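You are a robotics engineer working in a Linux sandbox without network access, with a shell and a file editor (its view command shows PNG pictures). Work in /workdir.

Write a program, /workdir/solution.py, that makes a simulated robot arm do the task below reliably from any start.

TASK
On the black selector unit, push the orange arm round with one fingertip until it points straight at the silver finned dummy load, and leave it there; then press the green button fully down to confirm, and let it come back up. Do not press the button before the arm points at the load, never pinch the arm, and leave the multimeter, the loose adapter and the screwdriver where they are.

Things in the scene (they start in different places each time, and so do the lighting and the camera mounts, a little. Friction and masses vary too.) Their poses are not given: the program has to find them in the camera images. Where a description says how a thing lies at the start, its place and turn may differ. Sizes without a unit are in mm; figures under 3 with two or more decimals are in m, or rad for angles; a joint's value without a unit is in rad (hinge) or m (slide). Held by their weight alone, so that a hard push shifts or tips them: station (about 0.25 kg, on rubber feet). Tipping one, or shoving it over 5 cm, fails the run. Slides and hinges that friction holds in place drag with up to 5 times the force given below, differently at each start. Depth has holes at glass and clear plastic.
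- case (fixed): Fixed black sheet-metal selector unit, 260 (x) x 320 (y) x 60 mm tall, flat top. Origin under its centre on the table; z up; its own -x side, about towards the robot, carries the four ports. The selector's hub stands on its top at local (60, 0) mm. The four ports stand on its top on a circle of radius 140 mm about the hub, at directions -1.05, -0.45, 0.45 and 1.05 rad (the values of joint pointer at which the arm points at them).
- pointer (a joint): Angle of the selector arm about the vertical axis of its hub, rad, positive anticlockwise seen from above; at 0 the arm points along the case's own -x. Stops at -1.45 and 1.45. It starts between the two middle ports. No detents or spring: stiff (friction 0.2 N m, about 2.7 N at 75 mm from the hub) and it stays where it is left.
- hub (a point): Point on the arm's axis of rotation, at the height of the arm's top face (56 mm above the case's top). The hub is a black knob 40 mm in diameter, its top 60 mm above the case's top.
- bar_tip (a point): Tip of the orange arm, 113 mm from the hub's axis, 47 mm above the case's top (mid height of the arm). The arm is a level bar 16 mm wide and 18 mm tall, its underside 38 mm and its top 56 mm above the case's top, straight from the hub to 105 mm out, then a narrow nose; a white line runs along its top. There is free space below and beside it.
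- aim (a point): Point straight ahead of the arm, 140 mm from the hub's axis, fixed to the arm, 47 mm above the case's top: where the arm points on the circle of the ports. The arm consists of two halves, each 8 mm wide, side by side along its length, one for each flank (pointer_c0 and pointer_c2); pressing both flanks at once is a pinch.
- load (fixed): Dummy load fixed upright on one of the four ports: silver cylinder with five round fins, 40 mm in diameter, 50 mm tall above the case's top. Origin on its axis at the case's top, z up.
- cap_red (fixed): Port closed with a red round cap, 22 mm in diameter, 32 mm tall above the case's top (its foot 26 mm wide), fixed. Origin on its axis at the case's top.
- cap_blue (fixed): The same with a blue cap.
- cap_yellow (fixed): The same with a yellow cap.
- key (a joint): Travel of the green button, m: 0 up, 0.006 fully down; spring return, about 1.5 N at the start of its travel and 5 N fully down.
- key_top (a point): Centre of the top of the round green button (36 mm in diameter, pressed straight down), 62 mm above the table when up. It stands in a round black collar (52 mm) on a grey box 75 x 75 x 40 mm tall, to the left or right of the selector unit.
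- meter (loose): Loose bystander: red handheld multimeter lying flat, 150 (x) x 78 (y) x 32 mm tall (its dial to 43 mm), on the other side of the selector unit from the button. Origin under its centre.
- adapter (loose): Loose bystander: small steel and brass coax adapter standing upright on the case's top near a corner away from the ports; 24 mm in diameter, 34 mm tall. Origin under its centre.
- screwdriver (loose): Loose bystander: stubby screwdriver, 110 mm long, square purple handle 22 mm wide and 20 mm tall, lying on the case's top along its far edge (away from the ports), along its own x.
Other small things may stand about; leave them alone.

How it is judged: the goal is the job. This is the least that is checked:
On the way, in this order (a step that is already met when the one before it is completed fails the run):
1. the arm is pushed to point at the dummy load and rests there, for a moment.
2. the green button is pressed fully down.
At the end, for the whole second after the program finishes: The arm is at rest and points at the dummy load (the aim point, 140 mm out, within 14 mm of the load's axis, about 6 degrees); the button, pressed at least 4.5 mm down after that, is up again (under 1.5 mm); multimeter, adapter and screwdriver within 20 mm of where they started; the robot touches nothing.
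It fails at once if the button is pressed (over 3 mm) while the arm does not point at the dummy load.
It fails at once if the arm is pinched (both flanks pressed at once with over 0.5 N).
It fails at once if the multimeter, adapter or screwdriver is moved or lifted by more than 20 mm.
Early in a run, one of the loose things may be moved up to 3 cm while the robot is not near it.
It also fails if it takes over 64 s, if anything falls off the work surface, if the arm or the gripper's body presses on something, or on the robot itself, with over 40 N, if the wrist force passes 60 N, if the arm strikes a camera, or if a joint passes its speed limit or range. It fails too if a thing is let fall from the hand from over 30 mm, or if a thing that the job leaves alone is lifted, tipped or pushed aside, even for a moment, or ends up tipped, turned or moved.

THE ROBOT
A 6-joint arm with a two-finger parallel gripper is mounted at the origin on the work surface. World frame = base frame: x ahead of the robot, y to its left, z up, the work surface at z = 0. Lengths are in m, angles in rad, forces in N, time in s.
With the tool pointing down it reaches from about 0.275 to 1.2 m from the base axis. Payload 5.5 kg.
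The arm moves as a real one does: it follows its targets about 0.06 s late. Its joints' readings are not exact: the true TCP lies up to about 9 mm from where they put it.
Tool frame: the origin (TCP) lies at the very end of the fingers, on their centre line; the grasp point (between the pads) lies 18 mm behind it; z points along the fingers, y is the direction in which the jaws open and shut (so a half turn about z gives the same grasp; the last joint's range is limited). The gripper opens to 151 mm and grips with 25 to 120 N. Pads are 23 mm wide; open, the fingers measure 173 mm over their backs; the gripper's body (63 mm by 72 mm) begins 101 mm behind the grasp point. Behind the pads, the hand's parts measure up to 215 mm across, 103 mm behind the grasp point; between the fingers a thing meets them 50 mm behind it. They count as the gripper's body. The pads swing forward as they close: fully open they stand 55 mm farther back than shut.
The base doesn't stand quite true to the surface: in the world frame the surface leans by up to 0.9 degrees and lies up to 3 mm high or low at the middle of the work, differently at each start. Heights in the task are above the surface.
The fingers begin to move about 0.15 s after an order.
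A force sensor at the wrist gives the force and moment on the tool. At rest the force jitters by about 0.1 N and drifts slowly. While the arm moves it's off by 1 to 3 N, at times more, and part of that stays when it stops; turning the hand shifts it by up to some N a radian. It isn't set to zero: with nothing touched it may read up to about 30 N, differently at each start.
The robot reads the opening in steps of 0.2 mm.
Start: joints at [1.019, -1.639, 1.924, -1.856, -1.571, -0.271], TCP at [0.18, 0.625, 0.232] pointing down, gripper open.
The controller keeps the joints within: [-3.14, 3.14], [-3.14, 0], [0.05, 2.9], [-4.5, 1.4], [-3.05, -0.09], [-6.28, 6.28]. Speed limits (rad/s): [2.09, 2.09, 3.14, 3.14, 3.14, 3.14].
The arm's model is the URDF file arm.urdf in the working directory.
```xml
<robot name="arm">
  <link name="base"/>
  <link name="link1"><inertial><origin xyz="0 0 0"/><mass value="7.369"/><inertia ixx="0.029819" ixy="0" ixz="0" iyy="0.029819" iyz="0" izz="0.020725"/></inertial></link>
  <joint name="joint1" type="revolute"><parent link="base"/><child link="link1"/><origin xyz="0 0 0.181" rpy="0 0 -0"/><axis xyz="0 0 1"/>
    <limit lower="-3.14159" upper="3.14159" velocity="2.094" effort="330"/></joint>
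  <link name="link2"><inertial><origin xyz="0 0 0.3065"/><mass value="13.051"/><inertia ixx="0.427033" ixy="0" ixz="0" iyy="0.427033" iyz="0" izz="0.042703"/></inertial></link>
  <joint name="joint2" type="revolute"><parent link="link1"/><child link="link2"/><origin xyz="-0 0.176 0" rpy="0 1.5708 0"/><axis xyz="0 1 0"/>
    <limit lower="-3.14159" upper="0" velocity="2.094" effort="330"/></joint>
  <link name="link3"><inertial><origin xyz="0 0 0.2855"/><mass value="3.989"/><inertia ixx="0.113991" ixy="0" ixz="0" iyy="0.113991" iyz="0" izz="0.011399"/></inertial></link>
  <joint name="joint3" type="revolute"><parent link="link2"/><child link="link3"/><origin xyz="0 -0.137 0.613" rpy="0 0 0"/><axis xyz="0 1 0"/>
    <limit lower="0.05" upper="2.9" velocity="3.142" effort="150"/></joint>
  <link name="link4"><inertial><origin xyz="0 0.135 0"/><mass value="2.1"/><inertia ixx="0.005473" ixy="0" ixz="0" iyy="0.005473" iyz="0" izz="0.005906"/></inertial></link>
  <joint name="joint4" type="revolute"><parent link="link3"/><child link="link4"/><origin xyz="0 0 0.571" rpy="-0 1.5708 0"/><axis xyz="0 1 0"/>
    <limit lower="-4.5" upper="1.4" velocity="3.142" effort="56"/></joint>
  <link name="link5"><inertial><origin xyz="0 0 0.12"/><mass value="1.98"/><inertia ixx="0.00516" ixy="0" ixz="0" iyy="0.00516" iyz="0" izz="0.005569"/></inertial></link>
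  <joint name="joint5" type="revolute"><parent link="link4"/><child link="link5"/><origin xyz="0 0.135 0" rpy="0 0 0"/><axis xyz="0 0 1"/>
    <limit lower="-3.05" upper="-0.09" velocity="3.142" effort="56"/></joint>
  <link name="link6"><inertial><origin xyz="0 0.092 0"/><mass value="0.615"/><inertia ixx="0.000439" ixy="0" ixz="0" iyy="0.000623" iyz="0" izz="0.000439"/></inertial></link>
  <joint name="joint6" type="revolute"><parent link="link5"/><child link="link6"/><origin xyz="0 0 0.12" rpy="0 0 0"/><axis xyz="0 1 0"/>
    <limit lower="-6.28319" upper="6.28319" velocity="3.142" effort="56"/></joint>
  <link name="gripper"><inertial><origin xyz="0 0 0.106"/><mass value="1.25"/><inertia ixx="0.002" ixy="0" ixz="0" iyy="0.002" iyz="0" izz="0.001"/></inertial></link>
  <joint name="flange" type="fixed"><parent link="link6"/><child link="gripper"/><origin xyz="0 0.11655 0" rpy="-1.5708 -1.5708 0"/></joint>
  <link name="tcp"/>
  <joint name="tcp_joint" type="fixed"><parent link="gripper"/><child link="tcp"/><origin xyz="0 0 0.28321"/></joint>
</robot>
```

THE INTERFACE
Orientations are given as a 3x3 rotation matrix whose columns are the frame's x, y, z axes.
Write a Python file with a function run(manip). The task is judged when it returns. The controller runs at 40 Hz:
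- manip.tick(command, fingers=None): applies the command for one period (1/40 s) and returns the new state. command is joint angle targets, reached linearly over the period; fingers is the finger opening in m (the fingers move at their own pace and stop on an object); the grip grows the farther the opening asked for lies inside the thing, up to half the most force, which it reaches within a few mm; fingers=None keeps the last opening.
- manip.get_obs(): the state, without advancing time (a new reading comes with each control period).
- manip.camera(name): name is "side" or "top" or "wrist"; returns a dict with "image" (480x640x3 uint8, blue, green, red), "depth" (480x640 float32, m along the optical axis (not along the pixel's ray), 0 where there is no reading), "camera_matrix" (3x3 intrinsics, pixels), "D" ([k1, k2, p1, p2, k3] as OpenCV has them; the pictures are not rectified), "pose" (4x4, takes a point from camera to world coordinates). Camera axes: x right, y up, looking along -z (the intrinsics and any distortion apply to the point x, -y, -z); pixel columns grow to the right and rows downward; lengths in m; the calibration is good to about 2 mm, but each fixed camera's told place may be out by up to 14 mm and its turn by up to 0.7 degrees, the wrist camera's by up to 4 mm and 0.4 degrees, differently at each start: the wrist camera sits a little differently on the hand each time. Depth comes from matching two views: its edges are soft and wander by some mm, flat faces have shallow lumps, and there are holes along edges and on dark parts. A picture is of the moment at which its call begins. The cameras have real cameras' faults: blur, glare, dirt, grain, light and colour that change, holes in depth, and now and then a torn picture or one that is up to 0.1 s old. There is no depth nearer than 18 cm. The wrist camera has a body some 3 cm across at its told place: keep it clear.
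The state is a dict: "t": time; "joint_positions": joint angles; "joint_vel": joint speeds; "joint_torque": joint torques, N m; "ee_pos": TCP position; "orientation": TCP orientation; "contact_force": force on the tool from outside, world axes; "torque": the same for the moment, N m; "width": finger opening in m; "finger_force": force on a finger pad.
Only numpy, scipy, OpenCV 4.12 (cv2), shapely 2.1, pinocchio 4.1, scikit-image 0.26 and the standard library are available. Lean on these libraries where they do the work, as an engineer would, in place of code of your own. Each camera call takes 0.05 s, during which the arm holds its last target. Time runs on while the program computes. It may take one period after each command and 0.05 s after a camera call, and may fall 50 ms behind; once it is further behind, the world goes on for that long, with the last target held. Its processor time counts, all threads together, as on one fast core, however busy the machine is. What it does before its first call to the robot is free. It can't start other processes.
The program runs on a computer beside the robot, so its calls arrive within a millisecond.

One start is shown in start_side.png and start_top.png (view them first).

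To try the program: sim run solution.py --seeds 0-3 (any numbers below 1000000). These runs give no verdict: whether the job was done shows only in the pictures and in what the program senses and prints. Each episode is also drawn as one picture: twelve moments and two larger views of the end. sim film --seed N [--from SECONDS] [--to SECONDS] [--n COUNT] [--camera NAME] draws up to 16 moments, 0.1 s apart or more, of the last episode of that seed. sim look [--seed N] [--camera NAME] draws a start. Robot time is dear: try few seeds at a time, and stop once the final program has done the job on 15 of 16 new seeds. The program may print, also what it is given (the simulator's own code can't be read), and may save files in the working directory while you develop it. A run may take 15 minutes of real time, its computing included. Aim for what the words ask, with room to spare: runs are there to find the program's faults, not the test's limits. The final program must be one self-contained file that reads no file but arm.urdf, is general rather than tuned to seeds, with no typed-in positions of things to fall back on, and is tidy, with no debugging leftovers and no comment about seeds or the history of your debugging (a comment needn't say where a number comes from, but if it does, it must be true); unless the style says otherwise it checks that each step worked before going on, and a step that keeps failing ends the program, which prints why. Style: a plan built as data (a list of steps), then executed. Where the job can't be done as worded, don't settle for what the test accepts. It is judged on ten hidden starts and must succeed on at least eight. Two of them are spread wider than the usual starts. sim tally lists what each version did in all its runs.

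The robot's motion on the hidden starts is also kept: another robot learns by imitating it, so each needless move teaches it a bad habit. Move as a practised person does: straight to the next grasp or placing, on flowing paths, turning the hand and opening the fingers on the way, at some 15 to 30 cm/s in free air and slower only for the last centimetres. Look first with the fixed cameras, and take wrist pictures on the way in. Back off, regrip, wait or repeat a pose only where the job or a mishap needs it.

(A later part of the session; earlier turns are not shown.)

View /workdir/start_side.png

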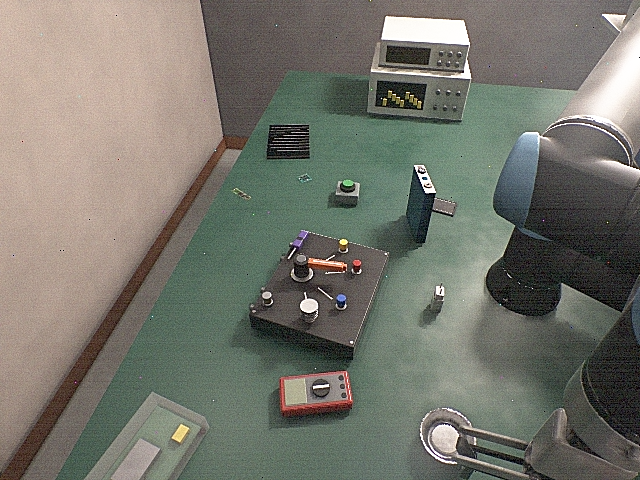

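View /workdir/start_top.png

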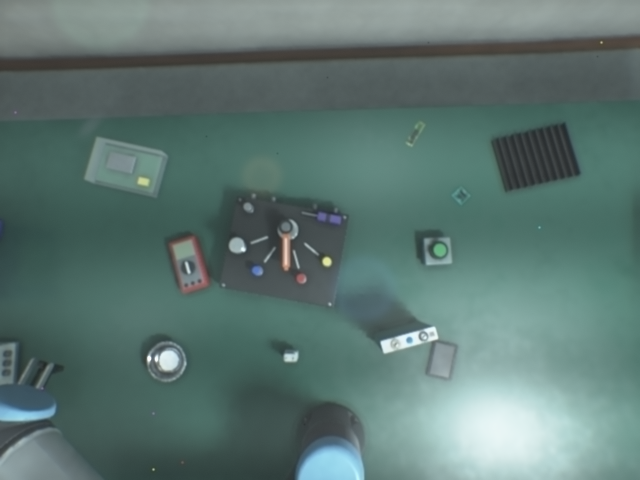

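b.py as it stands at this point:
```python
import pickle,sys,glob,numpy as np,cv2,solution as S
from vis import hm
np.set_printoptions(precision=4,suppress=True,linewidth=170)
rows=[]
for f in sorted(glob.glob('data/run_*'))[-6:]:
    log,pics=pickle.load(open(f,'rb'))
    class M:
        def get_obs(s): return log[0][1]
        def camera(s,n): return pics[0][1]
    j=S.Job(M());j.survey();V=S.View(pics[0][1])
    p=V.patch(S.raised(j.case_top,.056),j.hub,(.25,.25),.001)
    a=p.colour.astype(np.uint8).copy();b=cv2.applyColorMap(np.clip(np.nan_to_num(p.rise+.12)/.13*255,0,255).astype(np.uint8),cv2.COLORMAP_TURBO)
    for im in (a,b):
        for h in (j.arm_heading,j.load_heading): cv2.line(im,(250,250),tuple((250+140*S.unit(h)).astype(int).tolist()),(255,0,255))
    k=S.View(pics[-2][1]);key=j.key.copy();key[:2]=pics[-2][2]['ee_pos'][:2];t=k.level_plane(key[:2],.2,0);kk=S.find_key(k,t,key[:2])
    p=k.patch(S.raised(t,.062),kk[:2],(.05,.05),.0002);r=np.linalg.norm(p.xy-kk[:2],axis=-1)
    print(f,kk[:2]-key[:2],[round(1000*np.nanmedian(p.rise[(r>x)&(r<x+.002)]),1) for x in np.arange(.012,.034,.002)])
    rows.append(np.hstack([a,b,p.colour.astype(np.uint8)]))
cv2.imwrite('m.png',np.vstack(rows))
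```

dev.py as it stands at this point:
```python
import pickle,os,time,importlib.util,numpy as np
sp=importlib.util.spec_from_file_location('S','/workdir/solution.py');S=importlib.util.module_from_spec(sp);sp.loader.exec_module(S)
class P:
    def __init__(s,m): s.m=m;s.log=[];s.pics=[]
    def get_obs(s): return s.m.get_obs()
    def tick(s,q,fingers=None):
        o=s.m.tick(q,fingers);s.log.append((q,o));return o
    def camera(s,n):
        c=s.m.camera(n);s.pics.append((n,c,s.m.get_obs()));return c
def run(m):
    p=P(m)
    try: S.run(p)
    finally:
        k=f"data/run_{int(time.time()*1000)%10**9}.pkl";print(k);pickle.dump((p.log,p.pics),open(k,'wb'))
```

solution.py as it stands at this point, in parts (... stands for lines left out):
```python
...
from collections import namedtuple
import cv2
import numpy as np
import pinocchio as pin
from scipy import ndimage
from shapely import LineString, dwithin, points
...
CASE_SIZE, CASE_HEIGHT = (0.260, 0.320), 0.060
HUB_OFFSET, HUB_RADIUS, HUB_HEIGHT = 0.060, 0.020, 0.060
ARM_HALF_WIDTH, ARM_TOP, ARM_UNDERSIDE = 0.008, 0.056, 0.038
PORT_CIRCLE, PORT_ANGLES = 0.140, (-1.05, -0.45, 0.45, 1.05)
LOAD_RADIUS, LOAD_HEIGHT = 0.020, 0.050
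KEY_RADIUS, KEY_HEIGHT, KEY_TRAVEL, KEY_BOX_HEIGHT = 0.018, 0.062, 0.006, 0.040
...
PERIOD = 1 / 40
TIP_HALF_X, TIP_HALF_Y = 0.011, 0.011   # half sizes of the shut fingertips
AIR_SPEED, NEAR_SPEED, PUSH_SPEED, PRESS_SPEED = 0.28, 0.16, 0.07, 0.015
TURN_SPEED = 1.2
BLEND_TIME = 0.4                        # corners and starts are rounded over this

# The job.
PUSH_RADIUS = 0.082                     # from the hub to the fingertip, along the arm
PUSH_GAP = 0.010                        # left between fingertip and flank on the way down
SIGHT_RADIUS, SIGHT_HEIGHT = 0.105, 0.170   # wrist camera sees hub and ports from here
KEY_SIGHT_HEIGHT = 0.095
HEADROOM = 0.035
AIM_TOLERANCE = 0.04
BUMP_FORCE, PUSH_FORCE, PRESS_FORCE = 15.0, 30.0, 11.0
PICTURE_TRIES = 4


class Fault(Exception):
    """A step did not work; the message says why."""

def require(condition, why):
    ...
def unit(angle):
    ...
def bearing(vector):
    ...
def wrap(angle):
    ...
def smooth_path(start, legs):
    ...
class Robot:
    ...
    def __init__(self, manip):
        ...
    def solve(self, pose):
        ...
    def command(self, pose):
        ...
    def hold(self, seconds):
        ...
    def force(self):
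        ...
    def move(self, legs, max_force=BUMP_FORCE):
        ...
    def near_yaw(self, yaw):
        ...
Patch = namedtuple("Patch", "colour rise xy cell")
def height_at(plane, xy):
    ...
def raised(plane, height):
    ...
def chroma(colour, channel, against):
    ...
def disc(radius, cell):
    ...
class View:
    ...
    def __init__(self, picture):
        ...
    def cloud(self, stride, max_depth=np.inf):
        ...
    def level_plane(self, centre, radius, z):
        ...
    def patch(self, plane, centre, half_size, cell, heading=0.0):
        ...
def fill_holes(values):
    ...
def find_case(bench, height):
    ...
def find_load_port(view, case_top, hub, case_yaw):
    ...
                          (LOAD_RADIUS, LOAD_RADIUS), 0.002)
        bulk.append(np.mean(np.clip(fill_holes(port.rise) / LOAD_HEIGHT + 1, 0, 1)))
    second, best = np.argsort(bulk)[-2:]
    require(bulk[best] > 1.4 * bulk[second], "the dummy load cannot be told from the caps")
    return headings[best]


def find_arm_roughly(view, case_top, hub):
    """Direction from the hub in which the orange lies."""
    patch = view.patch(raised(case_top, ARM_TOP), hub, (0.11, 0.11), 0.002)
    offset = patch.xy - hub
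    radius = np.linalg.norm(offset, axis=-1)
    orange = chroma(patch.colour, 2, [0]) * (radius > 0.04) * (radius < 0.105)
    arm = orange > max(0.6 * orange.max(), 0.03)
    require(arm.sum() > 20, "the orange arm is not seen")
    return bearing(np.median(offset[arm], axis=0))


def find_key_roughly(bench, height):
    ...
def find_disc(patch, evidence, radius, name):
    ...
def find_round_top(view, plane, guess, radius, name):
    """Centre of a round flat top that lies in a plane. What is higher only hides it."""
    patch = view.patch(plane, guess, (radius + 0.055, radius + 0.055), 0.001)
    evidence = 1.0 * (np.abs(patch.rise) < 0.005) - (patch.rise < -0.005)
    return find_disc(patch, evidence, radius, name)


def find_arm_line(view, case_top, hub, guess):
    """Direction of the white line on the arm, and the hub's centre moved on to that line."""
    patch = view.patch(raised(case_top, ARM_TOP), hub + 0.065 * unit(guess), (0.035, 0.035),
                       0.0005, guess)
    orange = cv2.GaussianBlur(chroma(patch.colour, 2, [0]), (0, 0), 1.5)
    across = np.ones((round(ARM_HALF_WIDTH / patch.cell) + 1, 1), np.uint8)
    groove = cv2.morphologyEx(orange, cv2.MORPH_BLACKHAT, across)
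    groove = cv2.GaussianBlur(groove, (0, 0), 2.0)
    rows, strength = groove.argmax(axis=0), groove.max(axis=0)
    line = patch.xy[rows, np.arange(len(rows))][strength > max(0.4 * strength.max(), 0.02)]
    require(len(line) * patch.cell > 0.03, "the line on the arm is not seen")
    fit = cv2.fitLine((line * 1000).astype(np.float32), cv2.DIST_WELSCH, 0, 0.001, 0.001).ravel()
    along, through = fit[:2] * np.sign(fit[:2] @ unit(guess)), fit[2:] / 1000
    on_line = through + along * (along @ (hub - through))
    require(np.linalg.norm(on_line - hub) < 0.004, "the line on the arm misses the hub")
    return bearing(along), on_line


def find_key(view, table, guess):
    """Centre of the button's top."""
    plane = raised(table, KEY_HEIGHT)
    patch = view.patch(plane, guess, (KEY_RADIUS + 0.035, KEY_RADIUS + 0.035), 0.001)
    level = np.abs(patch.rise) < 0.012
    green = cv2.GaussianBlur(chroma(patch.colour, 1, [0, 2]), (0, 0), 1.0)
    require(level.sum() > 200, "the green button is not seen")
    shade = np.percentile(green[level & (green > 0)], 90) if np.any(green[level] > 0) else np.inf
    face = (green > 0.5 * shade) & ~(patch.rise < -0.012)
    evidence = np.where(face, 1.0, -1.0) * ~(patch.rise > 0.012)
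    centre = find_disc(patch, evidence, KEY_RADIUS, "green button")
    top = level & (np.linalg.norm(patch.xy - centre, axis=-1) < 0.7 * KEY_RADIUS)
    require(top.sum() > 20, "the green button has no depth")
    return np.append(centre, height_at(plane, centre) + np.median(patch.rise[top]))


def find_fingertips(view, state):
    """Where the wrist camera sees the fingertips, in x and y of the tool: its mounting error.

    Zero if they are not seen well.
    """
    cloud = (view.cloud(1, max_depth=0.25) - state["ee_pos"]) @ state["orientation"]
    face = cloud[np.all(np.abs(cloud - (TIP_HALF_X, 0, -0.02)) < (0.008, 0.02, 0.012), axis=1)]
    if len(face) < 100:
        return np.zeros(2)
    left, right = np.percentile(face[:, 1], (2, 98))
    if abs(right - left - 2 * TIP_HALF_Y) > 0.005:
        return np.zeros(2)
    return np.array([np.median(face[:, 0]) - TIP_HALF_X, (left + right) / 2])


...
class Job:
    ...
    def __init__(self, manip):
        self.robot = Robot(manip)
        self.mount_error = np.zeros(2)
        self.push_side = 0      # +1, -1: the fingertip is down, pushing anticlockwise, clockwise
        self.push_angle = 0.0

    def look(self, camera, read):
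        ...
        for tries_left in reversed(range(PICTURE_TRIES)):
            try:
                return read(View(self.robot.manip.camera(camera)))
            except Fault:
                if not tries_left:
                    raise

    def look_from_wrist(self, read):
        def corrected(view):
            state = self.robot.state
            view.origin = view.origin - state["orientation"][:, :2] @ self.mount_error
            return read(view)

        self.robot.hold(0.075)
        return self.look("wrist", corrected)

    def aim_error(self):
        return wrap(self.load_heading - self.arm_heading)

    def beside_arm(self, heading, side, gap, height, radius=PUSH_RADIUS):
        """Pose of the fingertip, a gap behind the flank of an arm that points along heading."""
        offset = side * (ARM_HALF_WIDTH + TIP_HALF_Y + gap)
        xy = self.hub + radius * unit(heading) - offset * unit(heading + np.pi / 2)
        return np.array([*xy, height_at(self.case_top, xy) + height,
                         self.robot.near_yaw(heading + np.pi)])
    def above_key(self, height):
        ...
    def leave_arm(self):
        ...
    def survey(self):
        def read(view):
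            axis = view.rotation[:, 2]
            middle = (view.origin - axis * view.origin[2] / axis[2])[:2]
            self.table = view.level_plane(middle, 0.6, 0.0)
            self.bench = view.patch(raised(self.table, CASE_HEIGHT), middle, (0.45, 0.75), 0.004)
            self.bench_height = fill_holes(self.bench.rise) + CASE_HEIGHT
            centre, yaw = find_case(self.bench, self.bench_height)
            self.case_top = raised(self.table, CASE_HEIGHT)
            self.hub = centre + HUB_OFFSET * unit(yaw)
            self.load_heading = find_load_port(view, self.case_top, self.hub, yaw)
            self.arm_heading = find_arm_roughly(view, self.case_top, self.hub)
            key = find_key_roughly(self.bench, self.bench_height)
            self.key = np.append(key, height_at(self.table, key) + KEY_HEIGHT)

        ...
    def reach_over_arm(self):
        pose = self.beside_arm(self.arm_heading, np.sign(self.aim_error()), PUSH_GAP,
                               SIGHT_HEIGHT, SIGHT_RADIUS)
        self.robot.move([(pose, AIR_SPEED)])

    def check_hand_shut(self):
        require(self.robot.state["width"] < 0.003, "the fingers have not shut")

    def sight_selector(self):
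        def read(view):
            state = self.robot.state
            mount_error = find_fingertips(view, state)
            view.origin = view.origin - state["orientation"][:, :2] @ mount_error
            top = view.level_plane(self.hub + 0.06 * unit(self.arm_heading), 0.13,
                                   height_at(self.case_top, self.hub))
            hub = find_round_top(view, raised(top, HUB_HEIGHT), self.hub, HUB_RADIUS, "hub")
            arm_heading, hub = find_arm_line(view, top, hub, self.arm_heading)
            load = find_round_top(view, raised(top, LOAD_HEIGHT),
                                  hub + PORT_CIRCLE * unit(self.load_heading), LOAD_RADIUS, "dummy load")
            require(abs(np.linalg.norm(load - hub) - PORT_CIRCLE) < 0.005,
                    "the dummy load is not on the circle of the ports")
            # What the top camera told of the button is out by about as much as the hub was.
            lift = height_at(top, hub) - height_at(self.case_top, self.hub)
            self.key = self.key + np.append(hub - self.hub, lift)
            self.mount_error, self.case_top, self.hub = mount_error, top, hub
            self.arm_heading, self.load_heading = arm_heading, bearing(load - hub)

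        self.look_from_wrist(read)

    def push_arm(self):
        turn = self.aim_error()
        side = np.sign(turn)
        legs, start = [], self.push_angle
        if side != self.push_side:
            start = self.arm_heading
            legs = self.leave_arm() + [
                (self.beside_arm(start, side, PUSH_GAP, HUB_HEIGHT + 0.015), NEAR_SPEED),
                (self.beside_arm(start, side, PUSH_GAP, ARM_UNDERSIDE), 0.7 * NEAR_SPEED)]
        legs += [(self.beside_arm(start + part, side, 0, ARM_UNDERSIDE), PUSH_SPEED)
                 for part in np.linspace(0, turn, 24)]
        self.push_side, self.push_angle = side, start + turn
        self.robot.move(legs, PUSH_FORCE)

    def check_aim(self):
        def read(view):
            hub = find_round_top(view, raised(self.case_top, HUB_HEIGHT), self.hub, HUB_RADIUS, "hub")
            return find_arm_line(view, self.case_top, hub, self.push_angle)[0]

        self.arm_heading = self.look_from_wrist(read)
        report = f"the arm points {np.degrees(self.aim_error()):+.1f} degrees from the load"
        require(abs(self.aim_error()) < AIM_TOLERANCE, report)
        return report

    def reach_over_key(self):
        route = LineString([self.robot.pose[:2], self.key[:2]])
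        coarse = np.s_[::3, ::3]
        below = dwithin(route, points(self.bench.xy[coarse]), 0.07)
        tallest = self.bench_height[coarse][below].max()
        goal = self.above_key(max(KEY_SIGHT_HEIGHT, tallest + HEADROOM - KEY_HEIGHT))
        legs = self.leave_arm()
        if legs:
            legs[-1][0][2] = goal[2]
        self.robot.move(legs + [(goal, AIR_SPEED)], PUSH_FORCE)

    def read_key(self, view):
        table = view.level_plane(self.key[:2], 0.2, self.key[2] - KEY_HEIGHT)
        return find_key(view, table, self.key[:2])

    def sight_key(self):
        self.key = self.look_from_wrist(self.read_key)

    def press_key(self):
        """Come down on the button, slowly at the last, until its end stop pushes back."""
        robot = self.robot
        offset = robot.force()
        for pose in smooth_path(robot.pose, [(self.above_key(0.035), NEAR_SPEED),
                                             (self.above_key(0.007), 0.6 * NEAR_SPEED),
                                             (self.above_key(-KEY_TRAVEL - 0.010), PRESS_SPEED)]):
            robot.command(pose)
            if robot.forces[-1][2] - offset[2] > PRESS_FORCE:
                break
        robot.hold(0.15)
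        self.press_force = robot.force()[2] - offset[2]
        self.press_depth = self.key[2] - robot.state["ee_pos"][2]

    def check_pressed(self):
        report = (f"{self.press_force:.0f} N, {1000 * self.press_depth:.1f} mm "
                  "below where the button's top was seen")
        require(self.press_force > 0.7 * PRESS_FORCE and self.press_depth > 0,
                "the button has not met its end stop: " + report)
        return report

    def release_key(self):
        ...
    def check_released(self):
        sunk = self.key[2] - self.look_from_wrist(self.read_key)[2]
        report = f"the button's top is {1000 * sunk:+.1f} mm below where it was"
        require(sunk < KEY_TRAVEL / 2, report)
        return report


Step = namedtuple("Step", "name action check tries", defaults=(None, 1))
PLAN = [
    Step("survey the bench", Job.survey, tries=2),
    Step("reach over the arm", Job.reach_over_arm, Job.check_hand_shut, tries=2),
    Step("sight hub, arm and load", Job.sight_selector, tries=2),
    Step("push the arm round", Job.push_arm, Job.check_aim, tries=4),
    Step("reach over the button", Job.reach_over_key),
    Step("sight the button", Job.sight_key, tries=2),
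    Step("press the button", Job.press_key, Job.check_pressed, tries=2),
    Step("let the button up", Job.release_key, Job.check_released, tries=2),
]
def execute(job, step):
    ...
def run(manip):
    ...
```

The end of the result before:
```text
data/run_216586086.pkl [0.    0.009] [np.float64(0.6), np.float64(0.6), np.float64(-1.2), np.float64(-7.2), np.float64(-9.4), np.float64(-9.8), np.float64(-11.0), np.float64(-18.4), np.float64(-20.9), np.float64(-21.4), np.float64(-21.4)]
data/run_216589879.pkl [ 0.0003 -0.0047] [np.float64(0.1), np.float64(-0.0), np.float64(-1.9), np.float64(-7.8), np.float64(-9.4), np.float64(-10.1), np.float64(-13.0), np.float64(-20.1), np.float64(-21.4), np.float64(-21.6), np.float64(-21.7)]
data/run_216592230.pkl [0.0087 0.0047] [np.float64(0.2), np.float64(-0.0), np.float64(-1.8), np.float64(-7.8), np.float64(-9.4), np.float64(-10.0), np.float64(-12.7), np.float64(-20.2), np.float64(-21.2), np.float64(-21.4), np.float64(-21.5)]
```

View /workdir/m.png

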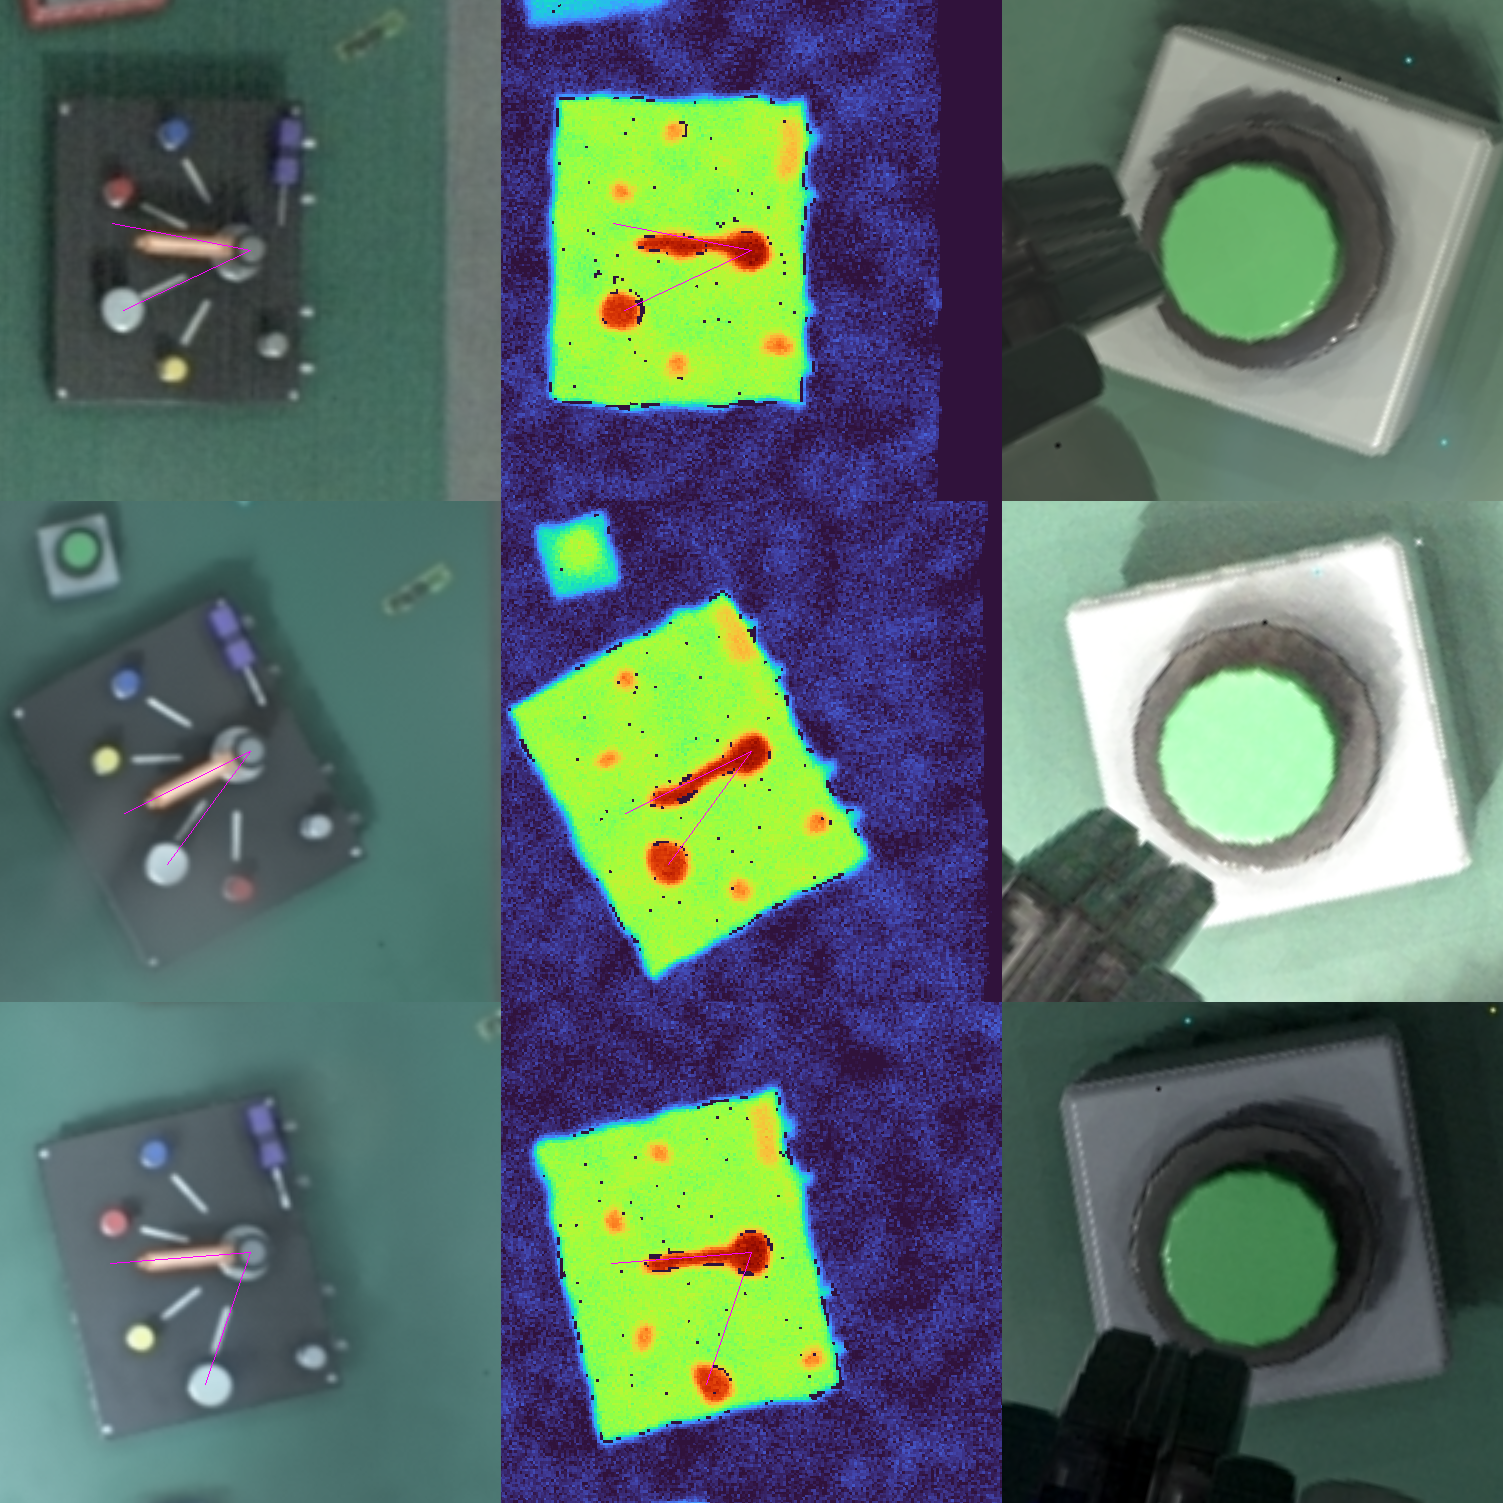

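```bash
cd /workdir; cat > ed.py <<'E'
import re
s=open('solution.py').read()
def sub(a,b):
    global s
    assert s.count(a)==1,a
    s=s.replace(a,b)
def block(start,end,new):
    global s
    i=s.index(start);j=s.index(end,i);s=s[:i]+new+s[j:]
block('def find_arm_roughly','def find_arm_line','''def find_arm_outline(view, case_top, hub, guess, reach):
    """Direction from the hub, near a guess, of what stands as high as the arm within reach."""
    patch = view.patch(raised(case_top, ARM_TOP), hub, (reach, reach), 0.001)
    offset = patch.xy - hub
    radius = np.linalg.norm(offset, axis=-1)
    turn = wrap(np.arctan2(offset[..., 1], offset[..., 0]) - guess)
    arm = ((patch.rise > -0.012) & (patch.rise < 0.008) & (np.abs(turn) < 1.5)
           & (radius > 1.5 * HUB_RADIUS) & (radius < reach))
    require(arm.sum() > 150, "the arm is not seen")
    return guess + np.median(turn[arm])


def find_key_roughly(bench, height):
    """The spot most like a green face as high as the button on a box as high as the button's."""
    def mean_over(values, inner, outer):
        ring = disc(outer, bench.cell).astype(np.float32)
        if inner:
            hole = disc(inner, bench.cell)
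            ring -= np.pad(hole, (len(ring) - len(hole)) // 2)
        return cv2.filter2D(values.astype(np.float32), -1, ring / ring.sum())

    face, box = (0, 0.8 * KEY_RADIUS), (0.026, 0.036)
    shape = (mean_over(np.abs(height - KEY_HEIGHT) < 0.010, *face)
             * mean_over(np.abs(height - KEY_BOX_HEIGHT) < 0.010, *box))
    green = chroma(bench.colour, 1, [0, 2])
    greener = mean_over(green, *face) - mean_over(green, *box)
    score = shape * (1 + np.clip(greener / 0.05, -1, 1))
    require(score.max() > 0.4, "the green button is not seen")
    best = bench.xy[np.unravel_index(score.argmax(), score.shape)]
    peak = (score > 0.8 * score.max()) & (np.linalg.norm(bench.xy - best, axis=-1) < KEY_RADIUS)
    return bench.xy[peak].mean(axis=0)


def find_round_top(view, plane, guess, radius, name):
    """Centre (x, y, z) of a round flat top that lies in a plane.

    What is lower speaks against a place; holes and what is higher tell nothing.
    """
    patch = view.patch(plane, guess, (radius + 0.055, radius + 0.055), 0.001)
    level = np.abs(patch.rise) < 0.005
    evidence = level.astype(np.float32) - (patch.rise < -0.005)
    template = 2.0 * np.pad(disc(radius, patch.cell), 5) - disc(radius + 5 * patch.cell, patch.cell)
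    score = cv2.filter2D(evidence, -1, template / np.abs(template).sum(),
                         borderType=cv2.BORDER_CONSTANT)
    require(score.max() > 0.45, f"the {name} is not seen")
    centre = patch.xy[score > score.max() - 0.02].mean(axis=0)
    top = level & (np.linalg.norm(patch.xy - centre, axis=-1) < 0.7 * radius)
    require(top.any(), f"the {name} has no depth")
    return np.append(centre, height_at(plane, centre) + np.median(patch.rise[top]))


''')
block('def find_key(','def find_fingertips','''def find_hub_and_arm(view, case_top, hub, heading):
    """The hub's centre and the arm's direction: by its white line, or in glare by its outline."""
    hub = find_round_top(view, raised(case_top, HUB_HEIGHT), hub, HUB_RADIUS, "hub")[:2]
    heading = find_arm_outline(view, case_top, hub, heading, PUSH_RADIUS - TIP_HALF_X - 0.003)
    try:
        return find_arm_line(view, case_top, hub, heading)
    except Fault:
        return hub, heading


''')
sub('"""Direction of the white line on the arm, and the hub\'s centre moved on to that line."""','"""The hub\'s centre moved on to the arm\'s white line, and the direction of that line."""')
sub('return bearing(along), on_line','return on_line, bearing(along)')
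sub('find_arm_roughly(view, self.case_top, self.hub)','find_arm_outline(view, self.case_top, self.hub, yaw + np.pi, 0.1)')
block('    def look_from_wrist','    def aim_error','''    def look_from_wrist(self, read):
        """Read a wrist picture once the hand is still, the camera's mounting error taken out."""
        def corrected(view):
            state = self.robot.state
            if self.mount_error is None:
                self.mount_error = find_fingertips(view, state)
            view.origin = view.origin - state["orientation"][:, :2] @ self.mount_error
            return read(view)

        self.robot.hold(0.075)
        return self.look("wrist", corrected)

''')
sub('self.mount_error = np.zeros(2)','self.mount_error = None')
block('    def sight_selector','    def reach_over_key','''    def sight_selector(self):
        def read(view):
            top = view.level_plane(self.hub + 0.06 * unit(self.arm_heading), 0.13,
                                   height_at(self.case_top, self.hub))
            hub, arm_heading = find_hub_and_arm(view, top, self.hub, self.arm_heading)
            load = find_round_top(view, raised(top, LOAD_HEIGHT),
                                  hub + PORT_CIRCLE * unit(self.load_heading),
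                                  LOAD_RADIUS, "dummy load")[:2]
            require(abs(np.linalg.norm(load - hub) - PORT_CIRCLE) < 0.007,
                    "the dummy load is not on the circle of the ports")
            # What the top camera told of the button is out by about as much as the hub was.
            lift = height_at(top, hub) - height_at(self.case_top, self.hub)
            self.key = self.key + np.append(hub - self.hub, lift)
            self.case_top, self.hub = top, hub
            self.arm_heading, self.load_heading = arm_heading, bearing(load - hub)

        self.look_from_wrist(read)

    def push_arm(self):
        """Come down behind the arm, unless already there, and sweep it round to the load."""
        turn = self.aim_error()
        if abs(turn) < AIM_TOLERANCE:
            return
        side = np.sign(turn)
        legs, start = [], self.push_angle
        if side != self.push_side:
            start, turn = self.arm_heading, turn + side * FLEX_LEAD
            legs = self.leave_arm() + [
                (self.beside_arm(start, side, PUSH_GAP, HUB_HEIGHT + 0.015), NEAR_SPEED),
                (self.beside_arm(start, side, PUSH_GAP, ARM_UNDERSIDE), 0.7 * NEAR_SPEED)]
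        legs += [(self.beside_arm(start + part, side, 0, ARM_UNDERSIDE), PUSH_SPEED)
                 for part in np.linspace(0, turn, 24)]
        try:
            self.robot.move(legs, PUSH_FORCE)
        except Fault:
            self.sight_afresh()
            raise
        self.push_side, self.push_angle = side, start + turn
        self.arm_heading = self.load_heading

    def sight_afresh(self):
        """After a push that was broken off, rise and see where the arm was left."""
        self.push_side = 0
        pose = self.robot.pose.copy()
        pose[2] = height_at(self.case_top, pose[:2]) + SIGHT_HEIGHT
        self.robot.move([(pose, NEAR_SPEED)], np.inf)
        self.sight_arm()

    def sight_arm(self):
        _, self.arm_heading = self.look_from_wrist(lambda view: find_hub_and_arm(
            view, self.case_top, self.hub, self.robot.pose[3] + np.pi))

    def check_aim(self):
        self.sight_arm()
        report = f"the arm points {np.degrees(self.aim_error()):+.1f} degrees from the load"
        require(abs(self.aim_error()) < AIM_TOLERANCE, report)
        return report

''')
sub('        return find_key(view, table, self.key[:2])','''        return find_round_top(view, raised(table, KEY_HEIGHT), self.key[:2], KEY_RADIUS, "button")''')
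sub('''self.look_from_wrist(self.read_key)

''','''self.look_from_wrist(self.read_key)
        self.free_force = self.robot.force()

''')
block('        robot = self.robot\n        offset','    def check_pressed','''        robot = self.robot
        for pose in smooth_path(robot.pose, [(self.above_key(0.035), NEAR_SPEED),
                                             (self.above_key(0.006), 0.6 * NEAR_SPEED),
                                             (self.above_key(-KEY_TRAVEL - 0.010), PRESS_SPEED)]):
            robot.command(pose)
            if robot.forces[-1][2] - self.free_force[2] > PRESS_FORCE:
                # The hand lags its target: have it stop about where it is.
                robot.command(pose + (0, 0, PRESS_SPEED * PERIOD, 0))
                break
        robot.hold(0.125)
        self.press_force = robot.force()[2] - self.free_force[2]
        self.press_depth = self.key[2] - robot.state["ee_pos"][2]

''')
sub('SIGHT_RADIUS, SIGHT_HEIGHT =','FLEX_LEAD = 0.035                       # the robot gives under the push, so it aims this far past\nSIGHT_RADIUS, SIGHT_HEIGHT =')
sub('15.0, 30.0, 11.0','15.0, 32.0, 10.0')
open('solution.py','w').write(s)
E
python3 ed.py
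cat > c.py <<'E'
import pickle,sys,glob,numpy as np,cv2,solution as S,time
np.set_printoptions(precision=1,suppress=True,linewidth=200)
scores=[]
oreq=S.require
def req(c,w):
    f=sys._getframe(1)
    if 'score' in f.f_locals and 'not seen' in w:
        sc=f.f_locals['score'];t=f"{w.split()[1]}={sc.max():.2f}"
        if 'bench' in f.f_locals:
            b=f.f_locals['bench'];best=b.xy[np.unravel_index(sc.argmax(),sc.shape)];t+=f"(2nd {sc[np.linalg.norm(b.xy-best,axis=-1)>.04].max():.2f})"
        scores.append(t)
    if 'bulk' in f.f_locals: b=sorted(f.f_locals['bulk']);scores.append(f"bulk {b[-1]/b[-2]:.1f}")
    if 'circle' in w: scores.append(f"R={1000*np.linalg.norm(f.f_locals['load']-f.f_locals['hub']):.1f}")
    if 'misses' in w: scores.append(f"line-outl {np.degrees(S.wrap(S.bearing(f.f_locals['along'])-f.f_locals['guess'])):.1f}")
    if not c: scores.append('!!'+w)
    oreq(c,w)
S.require=req
for f in sorted(glob.glob('data/run_*'))[-int(sys.argv[1]):]:
    log,pics=pickle.load(open(f,'rb'))
    class M:
        i=0
        def get_obs(s): return pics[s.i][2]
        def camera(s,n): return pics[s.i][1]
        def tick(s,q,fingers=None): return pics[s.i][2]
    m=M();j=S.Job(m);scores.clear();j.survey();h0,a0,l0=j.hub,j.arm_heading,j.load_heading
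    m.i=1;j.sight_selector();a1=j.arm_heading
    m.i=2;o=pics[2][2];j.robot.pose[3]=S.bearing(o['orientation'][:,0]);j.robot.hold=lambda t:None;j.robot.state=o;j.sight_arm()
    F=(o['contact_force']-log[0][1]['contact_force'])@o['orientation']
    lag=np.degrees(S.wrap(j.arm_heading-j.robot.pose[3]-np.pi));turn=np.degrees(S.wrap(j.load_heading-a1))
    m.i=-2;j.robot.state=pics[-2][2];k0=j.key;j.sight_key()
    print(f[-8:-4],'hub',1000*(j.hub-h0),'darm %.1f dload %.1f'%(np.degrees(S.wrap(a1-a0)),np.degrees(S.wrap(j.load_heading-l0))),'mount',1000*j.mount_error,'key',1000*(j.key-k0),f'turn {turn:.0f} lag {-lag*np.sign(turn):.1f} F',F,'\n     ',*scores)
E
python3 c.py 3
```

```text
6086 hub [-6.9 -9. ] darm -0.9 dload 0.5 mount [-2.1  0.7] key [ 4.7  7.3 -0. ] turn -29 lag 2.5 F [-6.5  9.8 -7.5] 
      bulk 3.6 green=1.82(2nd 0.21) hub=0.71 line-outl -1.1 dummy=0.79 R=138.9 hub=0.71 line-outl -0.0 button=0.85
9879 hub [-3.7 -4.8] darm 1.8 dload -0.1 mount [-0.7  0.6] key [ 3.  -9.  -1.3] turn -27 lag 1.6 F [-2.1  8.3 -3.7] 
      bulk 4.6 green=1.77(2nd 0.22) hub=0.73 line-outl -2.1 dummy=0.78 R=138.6 hub=0.71 line-outl -0.9 button=0.93
2230 hub [ 13.4 -22.6] darm 1.6 dload -1.9 mount [-0.5 -3.2] key [ 7.   9.5 -4.3] turn -68 lag 3.6 F [-9.6 10.7 -4.7] 
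      bulk 3.1 green=1.86(2nd 0.19) hub=0.72 line-outl -1.9 dummy=0.80 R=138.0 hub=0.69 line-outl -0.9 button=0.86
```

```bash
cd /workdir; cat > dev2.py <<'E'
exec(open('/workdir/dev.py').read())
def run(m):
    p=P(m);j=S.Job(p)
    try: ok=all(S.execute(j,s) for s in S.PLAN)
    finally:
        k=f"data/run_{int(time.time()*1000)%10**9}.pkl";print(k);pickle.dump((p.log,p.pics),open(k,'wb'))
    up=j.robot.pose.copy();up[2]=.2
    j.robot.move([(up,.3),(j.beside_arm(j.load_heading,1,-.019,.17,.12),.3)]);j.sight_selector()
    print('INDEPENDENT aim error deg',round(np.degrees(j.aim_error()),1));pickle.dump(p.pics[-1],open(k.replace('run_','fin_'),'wb'))
E
sim run dev2.py --seeds 3-8 | grep -v ': done\|drawn'; python3 c.py 6
python3 -c "
import pickle,glob,cv2,numpy as np
I=[pickle.load(open(f,'rb'))[1]['image'] for f in sorted(glob.glob('data/fin_*'))]
cv2.imwrite('m.png',np.vstack([np.hstack(I[:3]),np.hstack(I[3:6])]))"
```

View /workdir/m.png

```text
seed 3: ran (14.32 s, 0.37 s of it while the program computed)
  peaks (forces smoothed over 0.04 s; joint_speed as a share of its limit): {'wrist_N': 17.37, 'joint_speed': 0.3}
  printed:
    push the arm round: the arm points +0.1 degrees from the load
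    press the button: 15 N, 8.2 mm below where the button's top was seen
    let the button up: the button's top is +0.0 mm below where it was
    data/run_216814014.pkl
    INDEPENDENT aim error deg -0.7
seed 4: ran (14.31 s, 0.36 s of it while the program computed)
  peaks (forces smoothed over 0.04 s; joint_speed as a share of its limit): {'wrist_N': 20.89, 'joint_speed': 0.32}
  printed:
    push the arm round: the arm points -1.2 degrees from the load
    press the button: 17 N, 5.5 mm below where the button's top was seen
    let the button up: the button's top is +0.2 mm below where it was
    data/run_216815176.pkl
    INDEPENDENT aim error deg -1.1
seed 5: stopped at 13.25 s: the program stopped with an error, or used up its computing time (13.25 s, 0.38 s of it while the program computed)
  peaks (forces smoothed over 0.04 s; joint_speed as a share of its limit): {'wrist_N': 17.13, 'joint_speed': 0.31}
  printed:
    Traceback (most recent call last):
      File "/workdir/dev2.py", line 8, in run
        j.robot.move([(up,.3),(j.beside_arm(j.load_heading,1,-.019,.17,.12),.3)]);j.sight_selector()
                                                                                  ~~~~~~~~~~~~~~~~^^
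      File "/workdir/solution.py", line 432, in sight_selector
        self.look_from_wrist(read)
        ~~~~~~~~~~~~~~~~~~~~^^^^^^
      File "/workdir/solution.py", line 368, in look_from_wrist
        return self.look("wrist", corrected)
               ~~~~~~~~~^^^^^^^^^^^^^^^^^^^^
      File "/workdir/solution.py", line 353, in look
        return read(View(self.robot.manip.camera(camera)))
      File "/workdir/solution.py", line 365, in corrected
        return read(view)
      File "/workdir/solution.py", line 421, in read
        load = find_round_top(view, raised(top, LOAD_HEIGHT),
               ~~~~~~~~~~~~~~^^^^^^^^^^^^^^^^^^^^^^^^^^^^^^^^
      File "/workdir/solution.py", line 288, in find_round_top
        require(score.max() > 0.45, f"the {name} is not seen")
        ~~~~~~~^^^^^^^^^^^^^^^^^^^^^^^^^^^^^^^^^^^^^^^^^^^^^^^
      File "/workdir/solution.py", line 51, in require
        raise Fault(why)
    S.Fault: the dummy load is not seen
    push the arm round: the arm points -1.0 degrees from the load
    press the button: 12 N, 3.6 mm below where the button's top was seen
    let the button up: the button's top is +0.1 mm below where it was
    data/run_216814619.pkl
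seed 6: ran (13.74 s, 0.37 s of it while the program computed)
  peaks (forces smoothed over 0.04 s; joint_speed as a share of its limit): {'wrist_N': 21.02, 'joint_speed': 0.31}
  printed:
    push the arm round: the arm points -1.3 degrees from the load
    press the button: 17 N, 8.9 mm below where the button's top was seen
    let the button up: the button's top is +0.2 mm below where it was
    data/run_216814714.pkl
    INDEPENDENT aim error deg -1.1
seed 7: ran (13.32 s)
  peaks (forces smoothed over 0.04 s; joint_speed as a share of its limit): {'wrist_N': 15.6, 'joint_speed': 0.3}
  printed:
    push the arm round: the arm points -1.6 degrees from the load
    press the button: 13 N, 7.4 mm below where the button's top was seen
    let the button up: the button's top is +0.1 mm below where it was
    data/run_216849152.pkl
    INDEPENDENT aim error deg -1.2
seed 8: ran (14.52 s)
  peaks (forces smoothed over 0.04 s; joint_speed as a share of its limit): {'wrist_N': 18.66, 'joint_speed': 0.31}
  printed:
    push the arm round: the arm points -1.7 degrees from the load
    press the button: 16 N, 8.2 mm below where the button's top was seen
    let the button up: the button's top is +0.3 mm below where it was
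    data/run_216852045.pkl
    INDEPENDENT aim error deg -0.7
6 run
4014 hub [2.1 3.3] darm -2.0 dload -2.1 mount [1.5 0. ] key [ 2.7 -2.7 -3. ] turn -29 lag 2.0 F [-2.8  5.4 -3.1] 
      bulk 4.2 green=1.86(2nd 0.21) hub=0.71 line-outl -1.9 dummy=0.78 R=138.9 hub=0.70 line-outl -0.8 button=0.90
4619 hub [ 8.8 -2. ] darm -1.0 dload -1.1 mount [3.6 1.9] key [  0.7 -11.7  -0.9] turn 67 lag 1.4 F [ -9.7 -10.6  -4.1] 
      bulk 4.1 green=1.69(2nd 0.21) hub=0.70 line-outl -0.7 dummy=0.87 R=138.8 hub=0.71 line-outl -1.2 button=0.64
4714 hub [6.8 2.4] darm 0.3 dload -0.5 mount [1.2 1.5] key [8.3 2.7 1.2] turn 27 lag 1.0 F [-5.6 -5.3 -2.6] 
      bulk 4.7 green=1.70(2nd 0.18) hub=0.72 line-outl -1.5 dummy=0.83 R=139.2 hub=0.72 line-outl -1.1 button=0.91
5176 hub [11.3 -2.8] darm 0.0 dload 0.1 mount [2.  0.8] key [ 9.3  4.3 -1.8] turn -55 lag 3.4 F [-6.8  8.5 -6.8] 
      bulk 3.4 green=1.86(2nd 0.24) hub=0.73 line-outl -2.8 dummy=0.80 R=137.5 hub=0.71 line-outl -0.8 button=0.82
9152 hub [ 9.5 -1.1] darm 0.8 dload 0.1 mount [ 0.8 -0.8] key [-5.5 -8.  -0.4] turn 21 lag 0.8 F [-2.9 -3.5 -0.8] 
      bulk 3.9 green=1.86(2nd 0.19) hub=0.73 line-outl -1.9 dummy=0.86 R=138.4 hub=0.71 line-outl -1.4 button=0.71
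2045 hub [1.8 5.1] darm 0.4 dload -1.2 mount [ 0.5 -0.9] key [  1.5 -12.   -1.7] turn 35 lag 0.3 F [-3.6 -9.7 -3.8] 
      bulk 3.2 green=1.84(2nd 0.19) hub=0.74 line-outl -2.0 dummy=0.85 R=137.8 hub=0.71 line-outl -0.0 button=0.81
Traceback (most recent call last):
  File "<string>", line 4, in <module>
    cv2.imwrite('m.png',np.vstack([np.hstack(I[:3]),np.hstack(I[3:6])]))
                        ~~~~~~~~~^^^^^^^^^^^^^^^^^^^^^^^^^^^^^^^^^^^^^^
ValueError: all the input array dimensions except for the concatenation axis must match exactly, but along dimension 1, the array at index 0 has size 1920 and the array at index 1 has size 1280
```

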